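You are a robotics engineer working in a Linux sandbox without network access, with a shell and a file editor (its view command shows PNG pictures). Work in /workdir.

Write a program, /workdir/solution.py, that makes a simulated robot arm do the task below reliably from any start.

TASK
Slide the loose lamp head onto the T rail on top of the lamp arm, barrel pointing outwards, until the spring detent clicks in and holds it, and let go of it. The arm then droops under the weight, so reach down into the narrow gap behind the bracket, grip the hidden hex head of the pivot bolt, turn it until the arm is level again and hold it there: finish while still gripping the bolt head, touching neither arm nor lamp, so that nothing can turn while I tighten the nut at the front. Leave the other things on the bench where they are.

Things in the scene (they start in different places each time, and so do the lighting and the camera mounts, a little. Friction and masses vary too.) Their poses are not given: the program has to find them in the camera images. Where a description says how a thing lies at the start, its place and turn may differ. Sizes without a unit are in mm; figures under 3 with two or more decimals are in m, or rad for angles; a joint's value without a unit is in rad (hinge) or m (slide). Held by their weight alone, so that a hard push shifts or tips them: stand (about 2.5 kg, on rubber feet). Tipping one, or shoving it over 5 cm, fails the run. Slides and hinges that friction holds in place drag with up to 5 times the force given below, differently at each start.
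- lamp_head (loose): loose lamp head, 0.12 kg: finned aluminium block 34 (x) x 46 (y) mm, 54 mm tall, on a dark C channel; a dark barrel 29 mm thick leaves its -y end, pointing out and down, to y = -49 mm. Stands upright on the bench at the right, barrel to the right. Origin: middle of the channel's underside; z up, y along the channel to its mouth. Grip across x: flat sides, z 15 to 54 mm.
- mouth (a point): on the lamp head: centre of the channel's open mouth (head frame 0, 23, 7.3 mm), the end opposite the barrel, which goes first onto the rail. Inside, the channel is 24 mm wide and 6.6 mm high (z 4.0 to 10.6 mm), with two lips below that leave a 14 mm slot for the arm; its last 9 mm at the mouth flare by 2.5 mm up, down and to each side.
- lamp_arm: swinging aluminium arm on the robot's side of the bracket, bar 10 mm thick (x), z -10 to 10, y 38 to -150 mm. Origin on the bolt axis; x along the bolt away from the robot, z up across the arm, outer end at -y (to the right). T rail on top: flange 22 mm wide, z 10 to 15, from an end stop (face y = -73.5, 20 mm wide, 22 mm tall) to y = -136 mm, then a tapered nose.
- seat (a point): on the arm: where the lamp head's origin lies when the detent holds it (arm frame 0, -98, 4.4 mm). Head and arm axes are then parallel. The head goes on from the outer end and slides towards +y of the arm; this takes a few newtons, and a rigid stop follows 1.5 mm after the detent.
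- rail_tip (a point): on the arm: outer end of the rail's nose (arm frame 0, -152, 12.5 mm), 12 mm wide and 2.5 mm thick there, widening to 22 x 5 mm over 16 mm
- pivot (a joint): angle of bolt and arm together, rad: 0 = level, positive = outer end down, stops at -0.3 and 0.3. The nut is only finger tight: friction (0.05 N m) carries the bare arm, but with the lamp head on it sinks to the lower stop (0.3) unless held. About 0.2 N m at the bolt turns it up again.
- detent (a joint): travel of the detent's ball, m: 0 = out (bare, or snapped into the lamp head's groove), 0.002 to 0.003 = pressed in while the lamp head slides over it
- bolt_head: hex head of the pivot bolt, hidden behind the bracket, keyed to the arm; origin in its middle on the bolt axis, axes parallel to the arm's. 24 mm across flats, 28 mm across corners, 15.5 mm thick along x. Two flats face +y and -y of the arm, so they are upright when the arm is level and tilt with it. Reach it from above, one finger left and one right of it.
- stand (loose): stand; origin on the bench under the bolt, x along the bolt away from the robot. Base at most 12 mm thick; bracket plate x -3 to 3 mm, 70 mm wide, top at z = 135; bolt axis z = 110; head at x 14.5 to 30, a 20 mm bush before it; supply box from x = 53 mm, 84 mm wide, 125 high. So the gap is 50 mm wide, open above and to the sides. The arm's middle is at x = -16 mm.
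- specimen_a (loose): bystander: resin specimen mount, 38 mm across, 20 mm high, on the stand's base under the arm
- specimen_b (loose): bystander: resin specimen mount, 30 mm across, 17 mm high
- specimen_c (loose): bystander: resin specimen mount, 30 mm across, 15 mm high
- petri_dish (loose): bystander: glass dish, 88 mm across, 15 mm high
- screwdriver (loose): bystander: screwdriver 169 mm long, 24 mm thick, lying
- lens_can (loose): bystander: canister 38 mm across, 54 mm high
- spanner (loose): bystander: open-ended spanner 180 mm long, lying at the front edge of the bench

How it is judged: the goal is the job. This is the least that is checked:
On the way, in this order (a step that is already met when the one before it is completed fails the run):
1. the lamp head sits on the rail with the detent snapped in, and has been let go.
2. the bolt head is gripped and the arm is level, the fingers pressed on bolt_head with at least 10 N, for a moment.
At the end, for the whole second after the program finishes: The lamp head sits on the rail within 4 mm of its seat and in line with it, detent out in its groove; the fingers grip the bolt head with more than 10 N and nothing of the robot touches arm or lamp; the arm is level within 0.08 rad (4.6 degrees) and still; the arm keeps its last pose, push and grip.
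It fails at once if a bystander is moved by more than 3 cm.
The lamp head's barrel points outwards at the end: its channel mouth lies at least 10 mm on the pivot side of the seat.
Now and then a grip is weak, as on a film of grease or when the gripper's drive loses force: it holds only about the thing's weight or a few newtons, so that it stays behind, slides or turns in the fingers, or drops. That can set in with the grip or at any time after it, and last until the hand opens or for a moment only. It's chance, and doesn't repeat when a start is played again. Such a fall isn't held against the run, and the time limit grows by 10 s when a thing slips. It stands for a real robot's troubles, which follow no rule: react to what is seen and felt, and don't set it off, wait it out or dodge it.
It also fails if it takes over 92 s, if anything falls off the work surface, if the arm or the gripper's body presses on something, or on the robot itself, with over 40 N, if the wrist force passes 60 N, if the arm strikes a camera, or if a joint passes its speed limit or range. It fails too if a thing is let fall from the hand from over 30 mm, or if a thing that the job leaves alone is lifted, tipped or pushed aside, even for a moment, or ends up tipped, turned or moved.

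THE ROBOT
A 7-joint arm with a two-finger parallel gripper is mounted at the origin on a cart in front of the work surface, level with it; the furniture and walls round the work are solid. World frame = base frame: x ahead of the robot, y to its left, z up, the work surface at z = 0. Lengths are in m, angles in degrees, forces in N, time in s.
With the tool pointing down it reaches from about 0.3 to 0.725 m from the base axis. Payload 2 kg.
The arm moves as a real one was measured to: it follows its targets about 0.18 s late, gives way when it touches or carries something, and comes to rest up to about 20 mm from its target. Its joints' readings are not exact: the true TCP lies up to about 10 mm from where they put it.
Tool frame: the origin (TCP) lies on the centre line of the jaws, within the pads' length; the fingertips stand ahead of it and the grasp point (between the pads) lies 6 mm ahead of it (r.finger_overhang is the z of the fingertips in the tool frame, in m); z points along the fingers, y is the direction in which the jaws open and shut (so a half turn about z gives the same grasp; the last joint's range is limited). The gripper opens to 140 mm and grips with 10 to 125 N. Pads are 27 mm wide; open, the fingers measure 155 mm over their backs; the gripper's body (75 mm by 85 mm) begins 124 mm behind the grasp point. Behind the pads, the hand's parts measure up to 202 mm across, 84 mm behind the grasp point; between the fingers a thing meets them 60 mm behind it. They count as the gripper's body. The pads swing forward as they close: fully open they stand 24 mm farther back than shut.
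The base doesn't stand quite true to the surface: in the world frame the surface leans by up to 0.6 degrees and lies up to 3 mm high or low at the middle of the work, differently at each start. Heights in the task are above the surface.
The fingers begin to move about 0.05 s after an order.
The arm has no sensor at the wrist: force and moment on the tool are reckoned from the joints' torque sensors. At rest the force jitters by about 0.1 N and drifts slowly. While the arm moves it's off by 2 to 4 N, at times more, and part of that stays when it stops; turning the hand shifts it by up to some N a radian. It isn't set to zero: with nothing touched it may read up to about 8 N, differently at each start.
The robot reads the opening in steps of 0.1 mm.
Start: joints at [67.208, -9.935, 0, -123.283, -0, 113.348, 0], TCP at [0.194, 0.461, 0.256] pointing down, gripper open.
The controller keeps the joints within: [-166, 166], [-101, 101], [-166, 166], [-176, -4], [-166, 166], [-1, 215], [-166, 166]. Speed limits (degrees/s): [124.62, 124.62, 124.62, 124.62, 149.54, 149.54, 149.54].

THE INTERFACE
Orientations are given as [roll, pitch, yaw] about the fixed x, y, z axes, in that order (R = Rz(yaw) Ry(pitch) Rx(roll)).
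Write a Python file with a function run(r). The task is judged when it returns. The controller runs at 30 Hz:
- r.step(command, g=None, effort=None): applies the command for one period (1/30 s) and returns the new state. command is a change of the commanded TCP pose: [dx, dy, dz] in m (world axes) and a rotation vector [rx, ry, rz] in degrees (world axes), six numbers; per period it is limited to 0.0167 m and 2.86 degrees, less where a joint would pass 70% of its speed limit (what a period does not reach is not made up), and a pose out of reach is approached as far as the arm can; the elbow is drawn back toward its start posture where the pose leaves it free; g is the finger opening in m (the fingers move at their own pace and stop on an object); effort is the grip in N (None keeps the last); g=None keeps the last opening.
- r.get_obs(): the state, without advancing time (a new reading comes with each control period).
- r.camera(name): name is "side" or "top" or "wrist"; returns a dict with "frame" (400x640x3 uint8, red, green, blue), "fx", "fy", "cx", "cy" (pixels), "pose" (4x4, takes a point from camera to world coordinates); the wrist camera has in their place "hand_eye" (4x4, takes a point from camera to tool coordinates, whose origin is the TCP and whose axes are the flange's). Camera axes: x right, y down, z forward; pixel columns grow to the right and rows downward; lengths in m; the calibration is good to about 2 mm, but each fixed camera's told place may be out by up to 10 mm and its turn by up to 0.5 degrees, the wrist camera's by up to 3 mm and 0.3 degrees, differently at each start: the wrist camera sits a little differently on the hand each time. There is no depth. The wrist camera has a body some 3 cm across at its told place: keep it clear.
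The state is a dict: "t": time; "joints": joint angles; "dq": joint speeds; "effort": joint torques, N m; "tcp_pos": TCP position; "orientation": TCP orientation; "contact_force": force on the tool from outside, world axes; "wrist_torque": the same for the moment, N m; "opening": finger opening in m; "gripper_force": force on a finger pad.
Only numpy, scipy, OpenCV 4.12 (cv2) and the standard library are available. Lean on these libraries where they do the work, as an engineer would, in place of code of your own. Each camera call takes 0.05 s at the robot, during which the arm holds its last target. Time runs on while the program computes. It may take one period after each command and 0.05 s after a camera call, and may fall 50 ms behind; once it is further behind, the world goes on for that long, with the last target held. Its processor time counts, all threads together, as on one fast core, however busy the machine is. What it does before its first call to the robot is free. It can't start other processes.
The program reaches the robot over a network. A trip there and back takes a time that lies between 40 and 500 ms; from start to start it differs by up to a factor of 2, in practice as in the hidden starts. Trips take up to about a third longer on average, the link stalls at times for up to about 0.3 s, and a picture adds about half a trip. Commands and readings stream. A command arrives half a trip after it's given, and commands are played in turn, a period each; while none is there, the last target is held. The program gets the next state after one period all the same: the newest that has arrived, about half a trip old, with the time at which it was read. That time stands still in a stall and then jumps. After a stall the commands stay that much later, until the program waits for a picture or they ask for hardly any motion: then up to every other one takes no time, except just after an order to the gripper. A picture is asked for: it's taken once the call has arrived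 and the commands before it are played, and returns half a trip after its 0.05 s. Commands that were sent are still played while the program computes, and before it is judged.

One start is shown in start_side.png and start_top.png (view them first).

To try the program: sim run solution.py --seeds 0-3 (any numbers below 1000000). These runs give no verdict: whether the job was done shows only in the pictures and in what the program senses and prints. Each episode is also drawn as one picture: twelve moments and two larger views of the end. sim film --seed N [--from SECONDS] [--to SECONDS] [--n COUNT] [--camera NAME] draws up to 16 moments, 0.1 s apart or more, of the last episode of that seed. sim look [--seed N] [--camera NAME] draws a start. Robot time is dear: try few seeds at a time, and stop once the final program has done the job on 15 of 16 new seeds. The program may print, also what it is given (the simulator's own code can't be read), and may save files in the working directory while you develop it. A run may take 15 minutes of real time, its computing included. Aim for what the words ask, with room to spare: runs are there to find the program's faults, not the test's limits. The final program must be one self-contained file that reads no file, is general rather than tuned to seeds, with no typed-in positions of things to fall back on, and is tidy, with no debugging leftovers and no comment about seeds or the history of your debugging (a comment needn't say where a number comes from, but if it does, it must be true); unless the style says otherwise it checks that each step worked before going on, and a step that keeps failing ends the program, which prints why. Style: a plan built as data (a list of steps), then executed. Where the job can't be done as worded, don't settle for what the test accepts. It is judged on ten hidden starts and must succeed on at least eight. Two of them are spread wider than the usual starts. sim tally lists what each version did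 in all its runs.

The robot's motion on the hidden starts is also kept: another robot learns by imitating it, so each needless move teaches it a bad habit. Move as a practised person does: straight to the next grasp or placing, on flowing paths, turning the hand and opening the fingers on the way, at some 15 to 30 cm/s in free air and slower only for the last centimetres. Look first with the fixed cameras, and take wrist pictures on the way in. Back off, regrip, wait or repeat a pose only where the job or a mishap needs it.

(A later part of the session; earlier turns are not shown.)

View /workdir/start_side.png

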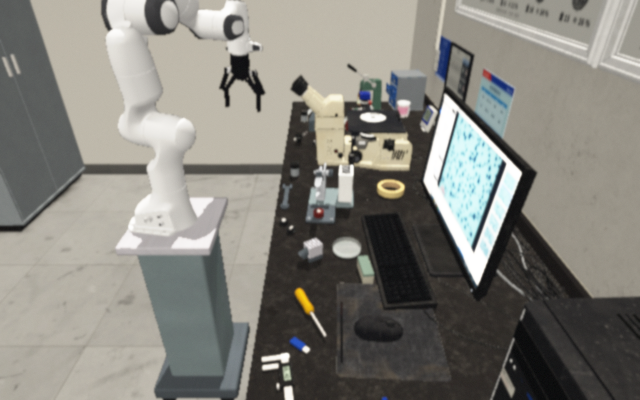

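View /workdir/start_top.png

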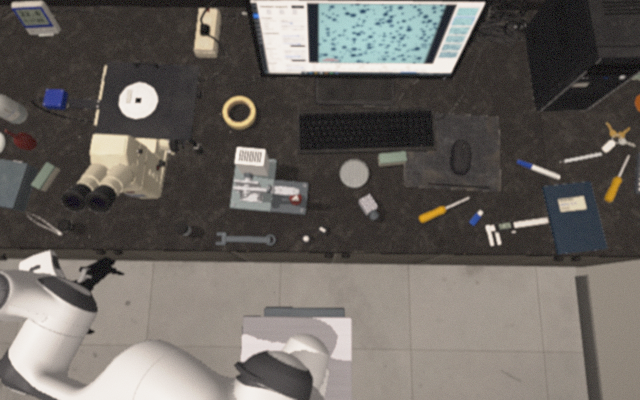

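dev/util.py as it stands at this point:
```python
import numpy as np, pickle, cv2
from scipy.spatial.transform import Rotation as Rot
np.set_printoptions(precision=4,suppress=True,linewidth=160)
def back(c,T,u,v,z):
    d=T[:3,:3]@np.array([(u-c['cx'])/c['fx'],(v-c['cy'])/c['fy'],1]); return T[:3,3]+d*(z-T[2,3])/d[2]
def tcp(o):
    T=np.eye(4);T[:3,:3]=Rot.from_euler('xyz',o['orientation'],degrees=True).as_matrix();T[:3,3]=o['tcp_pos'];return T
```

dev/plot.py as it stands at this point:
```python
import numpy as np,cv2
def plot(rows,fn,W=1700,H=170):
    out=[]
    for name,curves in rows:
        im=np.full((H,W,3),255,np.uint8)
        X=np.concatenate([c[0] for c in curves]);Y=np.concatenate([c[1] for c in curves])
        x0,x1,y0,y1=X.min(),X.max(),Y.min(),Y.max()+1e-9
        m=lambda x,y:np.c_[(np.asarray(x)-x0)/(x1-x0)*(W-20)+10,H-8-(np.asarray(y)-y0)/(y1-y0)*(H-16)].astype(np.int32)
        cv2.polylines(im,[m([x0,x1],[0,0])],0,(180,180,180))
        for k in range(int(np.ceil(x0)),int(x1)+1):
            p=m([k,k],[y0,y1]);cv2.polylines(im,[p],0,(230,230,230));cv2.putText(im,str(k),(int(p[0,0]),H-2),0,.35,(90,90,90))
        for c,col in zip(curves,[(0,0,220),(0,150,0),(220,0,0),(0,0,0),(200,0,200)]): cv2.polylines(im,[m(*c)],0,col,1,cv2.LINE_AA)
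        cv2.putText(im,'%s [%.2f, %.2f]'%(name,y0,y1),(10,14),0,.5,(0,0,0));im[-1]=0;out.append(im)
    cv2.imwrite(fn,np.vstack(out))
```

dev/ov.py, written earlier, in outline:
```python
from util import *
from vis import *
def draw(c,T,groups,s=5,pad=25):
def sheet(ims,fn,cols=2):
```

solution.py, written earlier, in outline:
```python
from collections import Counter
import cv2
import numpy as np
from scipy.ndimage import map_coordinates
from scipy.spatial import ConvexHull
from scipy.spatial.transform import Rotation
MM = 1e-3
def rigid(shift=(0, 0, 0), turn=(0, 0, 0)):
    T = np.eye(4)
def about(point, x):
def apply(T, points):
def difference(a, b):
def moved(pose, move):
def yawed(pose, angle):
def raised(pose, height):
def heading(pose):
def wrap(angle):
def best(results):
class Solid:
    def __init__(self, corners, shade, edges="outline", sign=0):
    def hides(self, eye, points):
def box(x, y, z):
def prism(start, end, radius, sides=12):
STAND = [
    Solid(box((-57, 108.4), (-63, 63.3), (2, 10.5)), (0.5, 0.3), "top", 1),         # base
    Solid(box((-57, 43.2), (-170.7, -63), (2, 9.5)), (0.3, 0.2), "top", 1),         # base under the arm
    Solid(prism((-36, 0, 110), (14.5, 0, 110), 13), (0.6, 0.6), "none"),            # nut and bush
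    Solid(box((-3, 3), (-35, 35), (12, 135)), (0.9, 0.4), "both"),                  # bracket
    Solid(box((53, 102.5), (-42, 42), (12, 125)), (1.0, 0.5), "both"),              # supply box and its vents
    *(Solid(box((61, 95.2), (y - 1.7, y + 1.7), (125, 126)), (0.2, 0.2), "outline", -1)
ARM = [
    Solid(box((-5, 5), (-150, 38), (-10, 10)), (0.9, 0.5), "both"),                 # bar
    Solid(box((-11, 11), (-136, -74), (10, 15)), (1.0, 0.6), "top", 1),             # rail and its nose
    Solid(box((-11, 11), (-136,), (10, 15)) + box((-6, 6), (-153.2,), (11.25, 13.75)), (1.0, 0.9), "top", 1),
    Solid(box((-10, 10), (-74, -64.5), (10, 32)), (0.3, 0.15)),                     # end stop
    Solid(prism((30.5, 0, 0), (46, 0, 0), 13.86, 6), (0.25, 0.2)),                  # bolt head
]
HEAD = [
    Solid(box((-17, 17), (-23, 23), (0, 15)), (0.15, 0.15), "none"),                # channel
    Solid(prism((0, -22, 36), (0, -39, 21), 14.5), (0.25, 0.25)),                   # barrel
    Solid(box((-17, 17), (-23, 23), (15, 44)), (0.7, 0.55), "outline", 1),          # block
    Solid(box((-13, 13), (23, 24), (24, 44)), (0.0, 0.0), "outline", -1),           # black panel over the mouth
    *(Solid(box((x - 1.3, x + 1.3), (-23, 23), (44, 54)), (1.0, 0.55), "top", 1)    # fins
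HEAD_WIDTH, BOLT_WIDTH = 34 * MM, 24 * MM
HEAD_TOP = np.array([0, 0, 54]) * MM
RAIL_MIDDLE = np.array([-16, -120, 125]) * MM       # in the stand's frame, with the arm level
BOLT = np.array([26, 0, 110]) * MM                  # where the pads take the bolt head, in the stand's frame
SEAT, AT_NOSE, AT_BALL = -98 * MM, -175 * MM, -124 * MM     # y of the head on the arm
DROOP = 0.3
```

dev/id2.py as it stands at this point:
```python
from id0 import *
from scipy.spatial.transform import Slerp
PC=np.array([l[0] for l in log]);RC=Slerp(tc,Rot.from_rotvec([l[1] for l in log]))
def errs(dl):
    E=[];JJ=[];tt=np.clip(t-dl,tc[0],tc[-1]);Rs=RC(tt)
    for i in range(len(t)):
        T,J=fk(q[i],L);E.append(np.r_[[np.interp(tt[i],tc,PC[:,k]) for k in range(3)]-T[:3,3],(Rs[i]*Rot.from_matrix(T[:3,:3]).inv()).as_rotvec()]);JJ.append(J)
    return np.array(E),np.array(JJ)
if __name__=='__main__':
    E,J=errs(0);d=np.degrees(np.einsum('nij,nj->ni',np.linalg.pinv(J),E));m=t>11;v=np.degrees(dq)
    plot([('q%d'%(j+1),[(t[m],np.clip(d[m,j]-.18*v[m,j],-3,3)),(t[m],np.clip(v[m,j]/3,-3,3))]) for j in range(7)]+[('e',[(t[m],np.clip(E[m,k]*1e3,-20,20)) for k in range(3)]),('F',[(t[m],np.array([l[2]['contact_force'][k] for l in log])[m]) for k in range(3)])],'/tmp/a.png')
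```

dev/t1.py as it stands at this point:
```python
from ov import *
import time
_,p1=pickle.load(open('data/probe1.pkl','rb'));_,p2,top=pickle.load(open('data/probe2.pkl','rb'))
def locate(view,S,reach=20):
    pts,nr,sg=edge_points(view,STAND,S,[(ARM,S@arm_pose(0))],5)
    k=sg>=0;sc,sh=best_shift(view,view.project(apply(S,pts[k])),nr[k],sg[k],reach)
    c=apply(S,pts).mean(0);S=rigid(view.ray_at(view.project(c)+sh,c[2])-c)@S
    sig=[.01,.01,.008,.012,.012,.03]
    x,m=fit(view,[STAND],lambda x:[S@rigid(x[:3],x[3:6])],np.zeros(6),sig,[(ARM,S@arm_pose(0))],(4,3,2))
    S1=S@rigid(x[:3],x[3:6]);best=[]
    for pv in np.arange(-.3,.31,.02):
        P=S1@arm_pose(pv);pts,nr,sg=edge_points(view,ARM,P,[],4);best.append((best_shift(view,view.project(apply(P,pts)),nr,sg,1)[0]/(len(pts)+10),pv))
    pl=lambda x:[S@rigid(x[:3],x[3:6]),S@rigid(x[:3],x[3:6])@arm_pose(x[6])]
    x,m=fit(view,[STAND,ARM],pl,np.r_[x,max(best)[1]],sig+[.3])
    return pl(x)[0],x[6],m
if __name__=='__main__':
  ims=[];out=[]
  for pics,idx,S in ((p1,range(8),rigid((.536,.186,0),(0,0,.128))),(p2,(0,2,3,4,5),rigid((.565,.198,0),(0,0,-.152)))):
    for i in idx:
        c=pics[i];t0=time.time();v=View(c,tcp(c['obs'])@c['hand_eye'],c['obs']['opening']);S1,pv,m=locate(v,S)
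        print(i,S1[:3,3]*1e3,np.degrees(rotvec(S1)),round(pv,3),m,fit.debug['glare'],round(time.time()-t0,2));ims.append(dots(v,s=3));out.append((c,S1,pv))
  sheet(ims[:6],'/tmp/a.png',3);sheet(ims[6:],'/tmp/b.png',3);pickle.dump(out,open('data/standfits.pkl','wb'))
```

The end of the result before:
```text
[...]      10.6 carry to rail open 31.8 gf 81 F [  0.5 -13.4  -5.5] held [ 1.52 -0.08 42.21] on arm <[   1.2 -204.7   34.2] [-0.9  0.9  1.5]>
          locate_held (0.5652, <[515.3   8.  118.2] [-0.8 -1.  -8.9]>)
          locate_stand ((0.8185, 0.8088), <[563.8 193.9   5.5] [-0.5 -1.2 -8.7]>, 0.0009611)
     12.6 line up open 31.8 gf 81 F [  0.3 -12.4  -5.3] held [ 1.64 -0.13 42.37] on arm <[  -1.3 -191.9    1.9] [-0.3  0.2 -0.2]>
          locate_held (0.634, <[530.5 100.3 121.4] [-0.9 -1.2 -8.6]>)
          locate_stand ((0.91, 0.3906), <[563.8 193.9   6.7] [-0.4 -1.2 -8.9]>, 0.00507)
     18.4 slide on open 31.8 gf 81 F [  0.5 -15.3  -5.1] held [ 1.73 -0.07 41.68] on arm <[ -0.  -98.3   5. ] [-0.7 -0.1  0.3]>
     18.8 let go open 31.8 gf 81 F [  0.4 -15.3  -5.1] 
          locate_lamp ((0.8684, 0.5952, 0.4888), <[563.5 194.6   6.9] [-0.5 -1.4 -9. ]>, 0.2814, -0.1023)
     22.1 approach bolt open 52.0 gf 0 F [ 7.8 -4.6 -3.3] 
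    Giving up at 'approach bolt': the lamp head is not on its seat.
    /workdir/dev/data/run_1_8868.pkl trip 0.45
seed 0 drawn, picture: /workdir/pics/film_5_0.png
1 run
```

```bash
cd /workdir/dev; cat > rv.py <<'E'
import sys;sys.path.insert(0,'/workdir')
from util import *
from solution import *
import solution
from plot import plot
from ov import sheet
def load(n): 
    import glob;return pickle.load(open(glob.glob(f'/workdir/dev/data/run_{n}*.pkl')[0],'rb'))
def V(c): return View(c,tcp(c['obs'])@c['hand_eye'],c['obs']['opening']) if c['name']=='wrist' else View(c,c['pose'])
def over(c,placed,s=3,crop=None):
    v=V(c);im=cv2.resize(c['frame'][...,::-1],None,fx=s,fy=s,interpolation=cv2.INTER_CUBIC)
    for k,p in enumerate(placed):
        pts=edge_points(v,*p,placed[:k]+placed[k+1:])[0]
        for q in v.project(apply(p[1],pts)): cv2.circle(im,tuple((((q+.5)*s-.5)*16).astype(int).tolist()),22,[(0,200,0),(255,80,0),(0,0,255)][k%3],-1,cv2.LINE_AA,4)
    x0,y0,x1,y1=crop or (170,20,490,380)
    return im[y0*s:y1*s,x0*s:x1*s].copy()
def pics(n,fn='/tmp/a.png',s=2):
    L,P,E=load(n);ims=[]
    for c in P[1:]:
        if c['name']!='wrist':continue
        j=c.get('post',c['pre']);pl=[(STAND,j['stand']),(ARM,j['stand']@arm_pose(j['pivot']))]
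        pl.append((HEAD,tcp(c['obs'])@j['held'] if j['held'] is not None else j['head'] if 'head' in c['step'] else pl[1][1]@rigid((0,SEAT,.0044))))
        im=over(c,pl,s);cv2.putText(im,'%s %.1f'%(c['step'],c['obs']['t']),(5,20),0,.7,(0,255,255),2);ims.append(im)
    sheet(ims,fn,3)
def curves(n,t0=0,t1=99,fn='/tmp/b.png'):
    L,P,E=load(n);t=np.array([l['s']['t'] for l in L]);m=(t>=t0)&(t<=t1)
    j=[c for c in P if c['step']=='line up'];j=j[-1].get('post',j[-1]['pre']) if j else None
    A=j['stand']@arm_pose(j['pivot']) if j else np.eye(4);Ai=np.linalg.inv(A);H=j['held'] if j else np.eye(4)
    k=np.repeat([1e3,57.3],3);f=lambda T:difference(Ai@T@H,np.eye(4))*k
    me=np.array([f(tcp(l['s'])) for l in L]);wa=np.array([f(pose_of(l['place'])) for l in L]);cm=np.array([f(l['cmd']) for l in L]);F=np.array([Ai[:3,:3]@l['s']['contact_force'] for l in L]);F-=F[m][0];ld=np.array([Ai[:3,:3]@l['load'][:3] for l in L])
    plot([(nm,[(t[m],me[m,i]),(t[m]+.57,wa[m,i]),(t[m]+.57,cm[m,i])]) for i,nm in enumerate('x y z rx ry rz'.split())]+[('F',[(t[m],F[m,i]) for i in range(3)]+[(t[m]+.57,-ld[m,1])]),('open gf',[(t[m],np.array([l['s']['opening']*1e3 for l in L])[m]),(t[m],np.array([l['s']['gripper_force'] for l in L])[m])])],fn)
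if __name__=='__main__':
    pics(sys.argv[1]);curves(sys.argv[1],*map(float,sys.argv[2:]))
E
python3 rv.py 1_8868 10.6 19.3
```

View /tmp/a.png

View /tmp/b.png

View /workdir/pics/film_5_0.png

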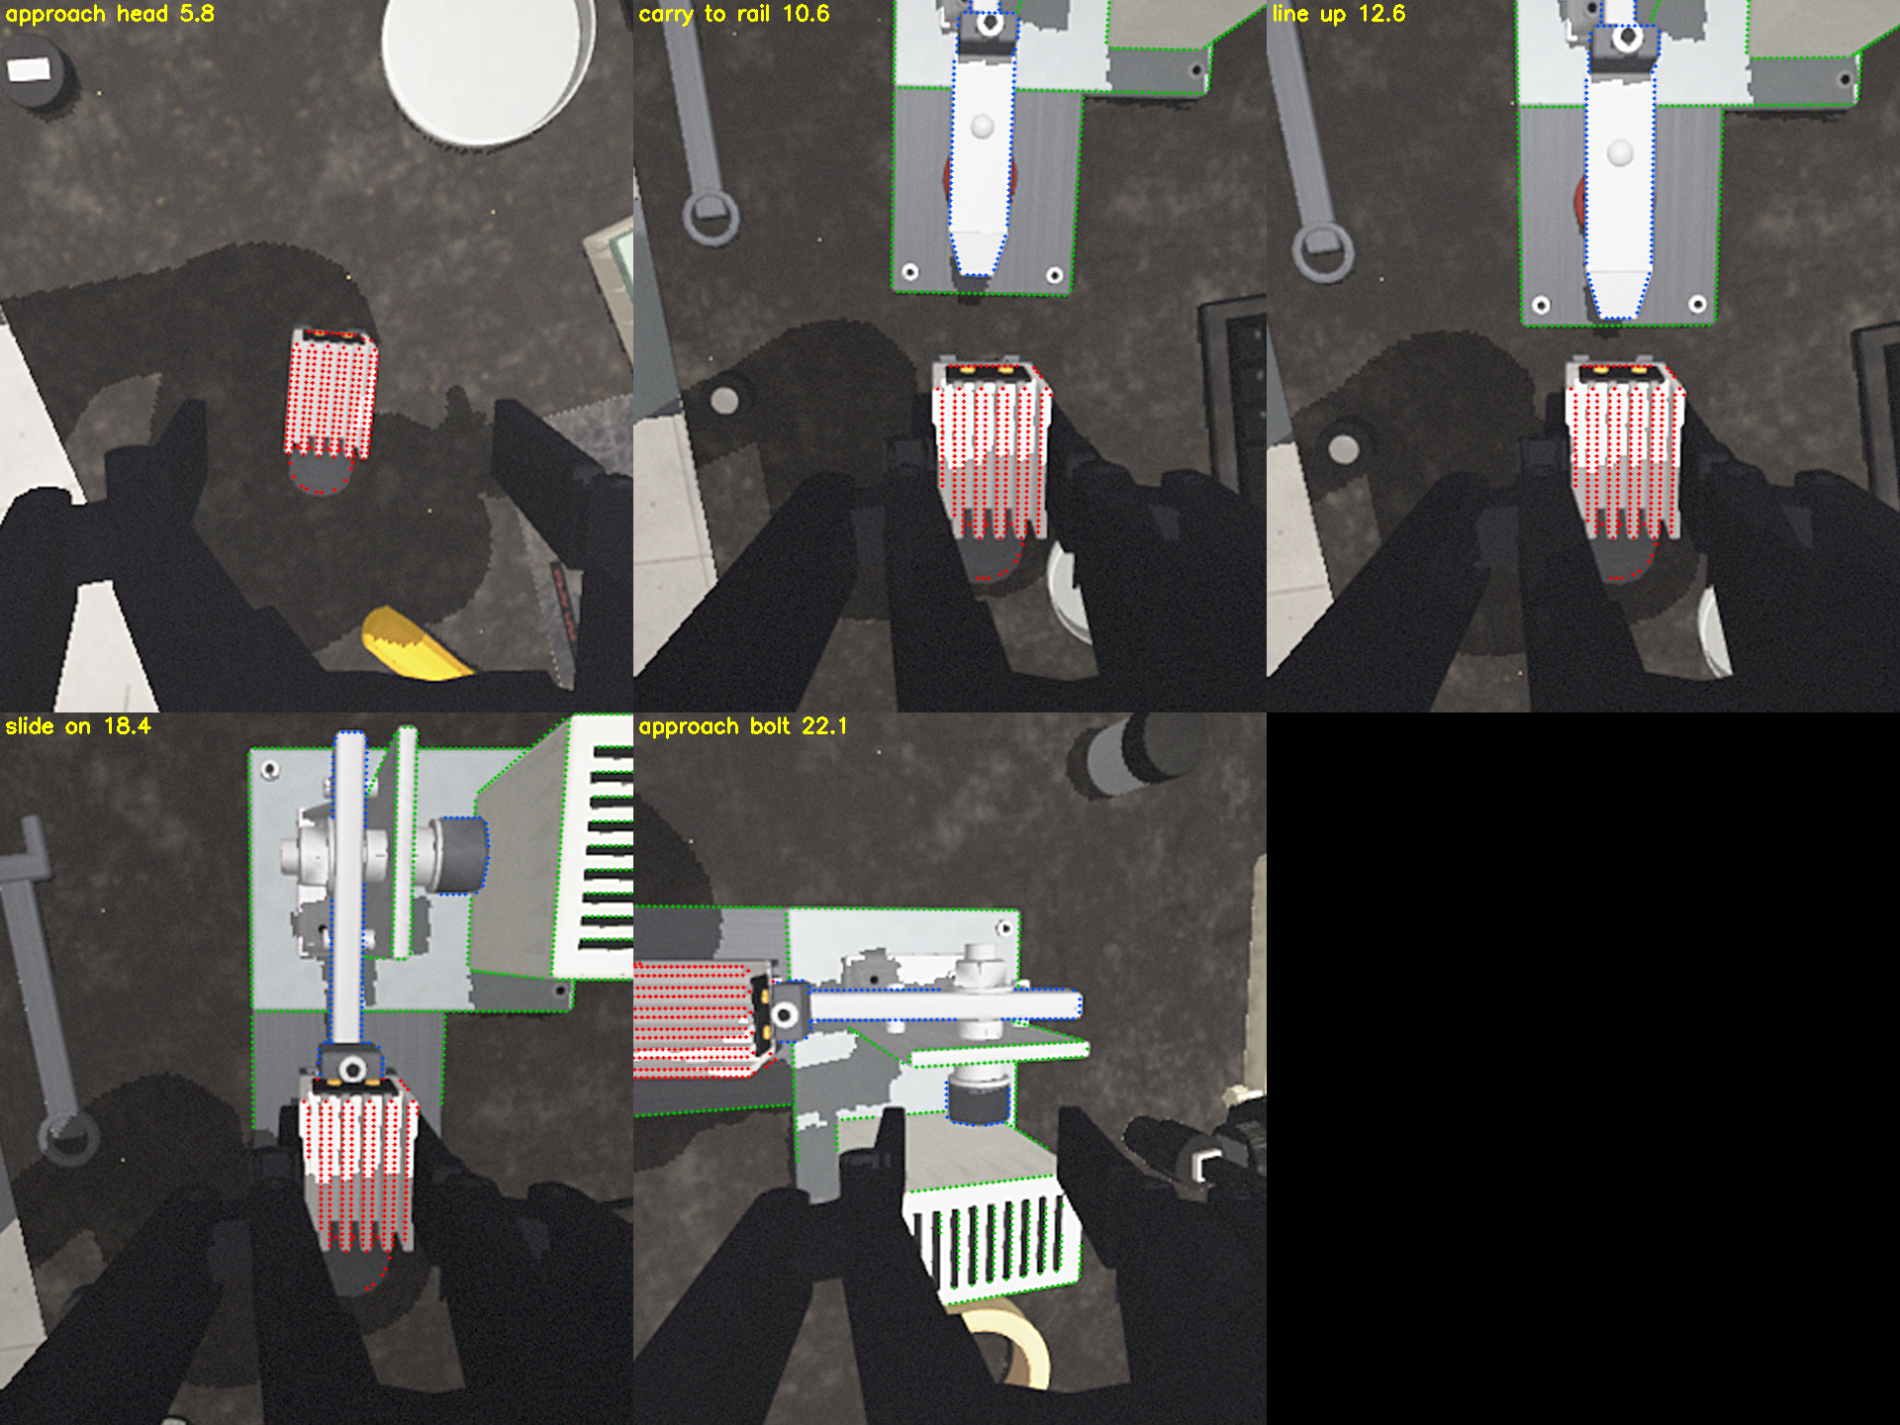

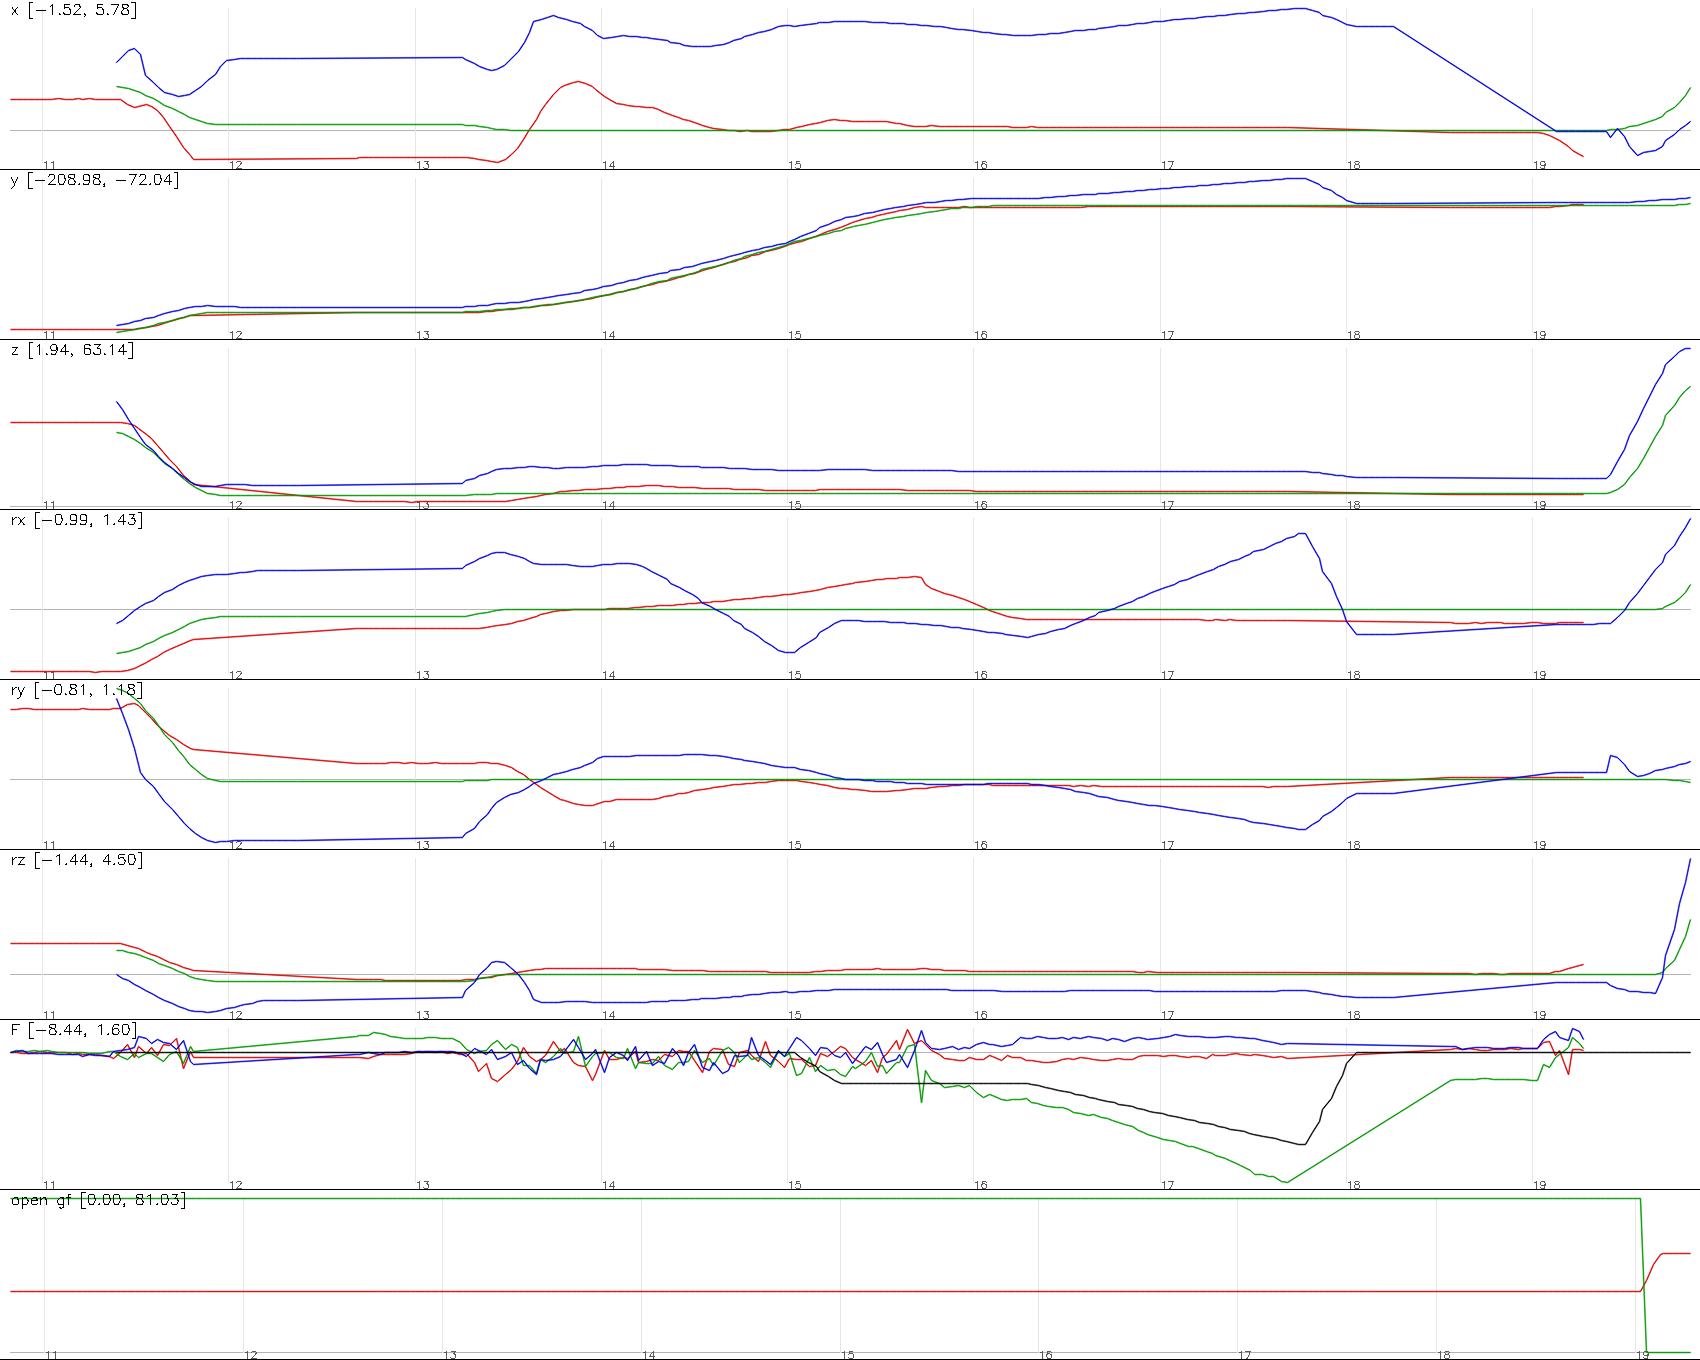

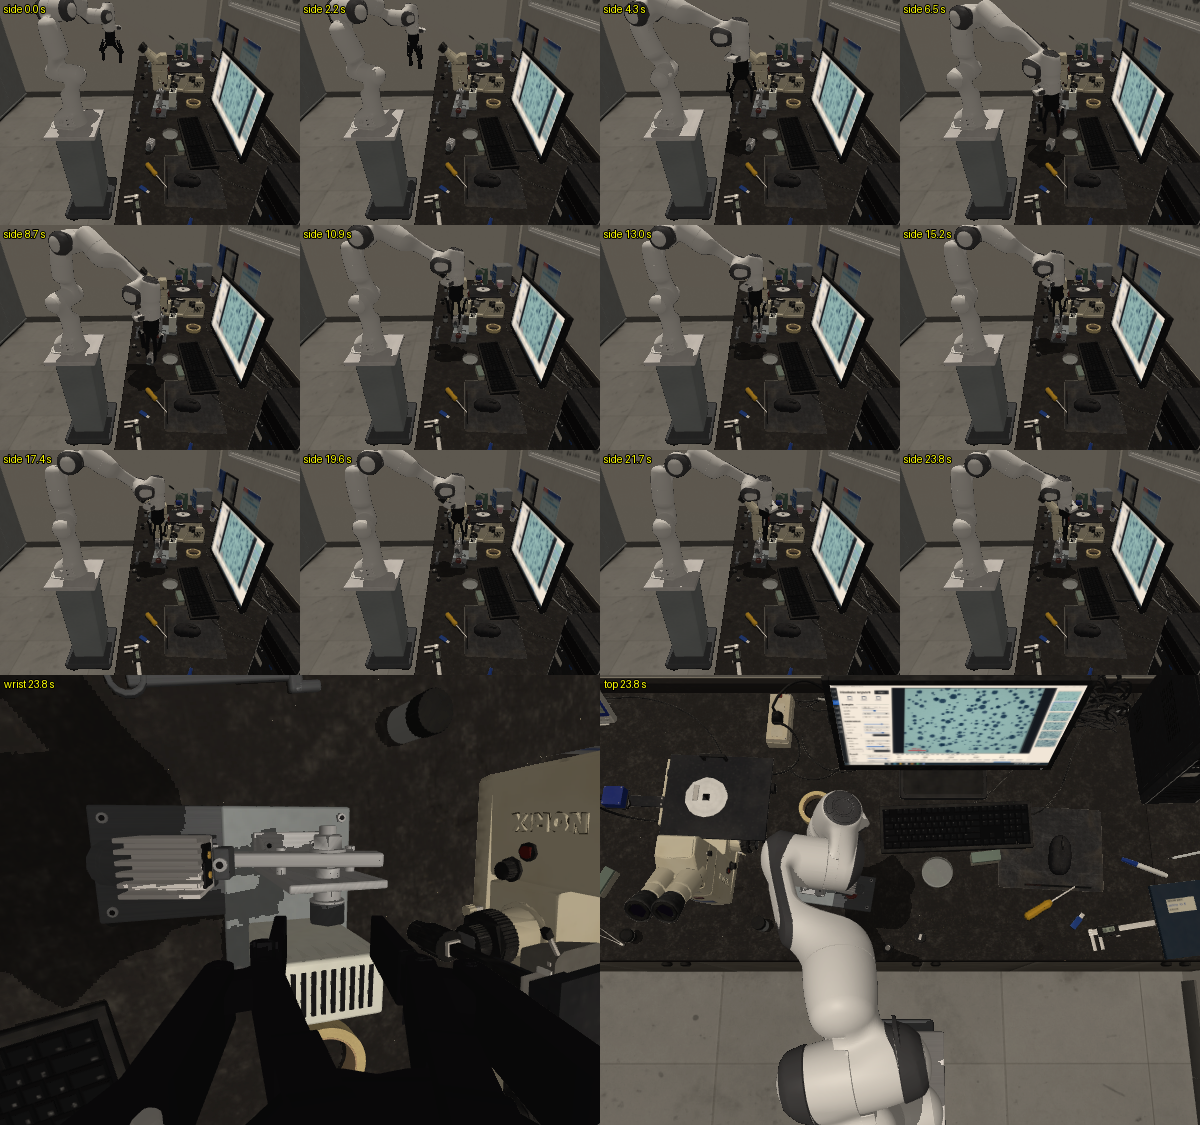

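```bash
cd /workdir/dev; python3 - <<'E'
from rv import *
L,P,E=load('1_8868');ims=[]
for i,cr in ((3,(305,185,395,325)),(4,(305,185,395,325)),(5,(120,130,270,230))):
    c=P[i];j=c['post'];A=j['stand']@arm_pose(j['pivot']);H=tcp(c['obs'])@j['held'] if j['held'] is not None else A@rigid((0,-.1023,.0044))
    ims+=[over(c,[(HEAD,H),(ARM,A)],6,cr),over(c,[],6,cr)]
sheet([np.hstack(ims[:4]),np.hstack(ims[4:])],'/tmp/a.png',1)
E
```

View /tmp/a.png

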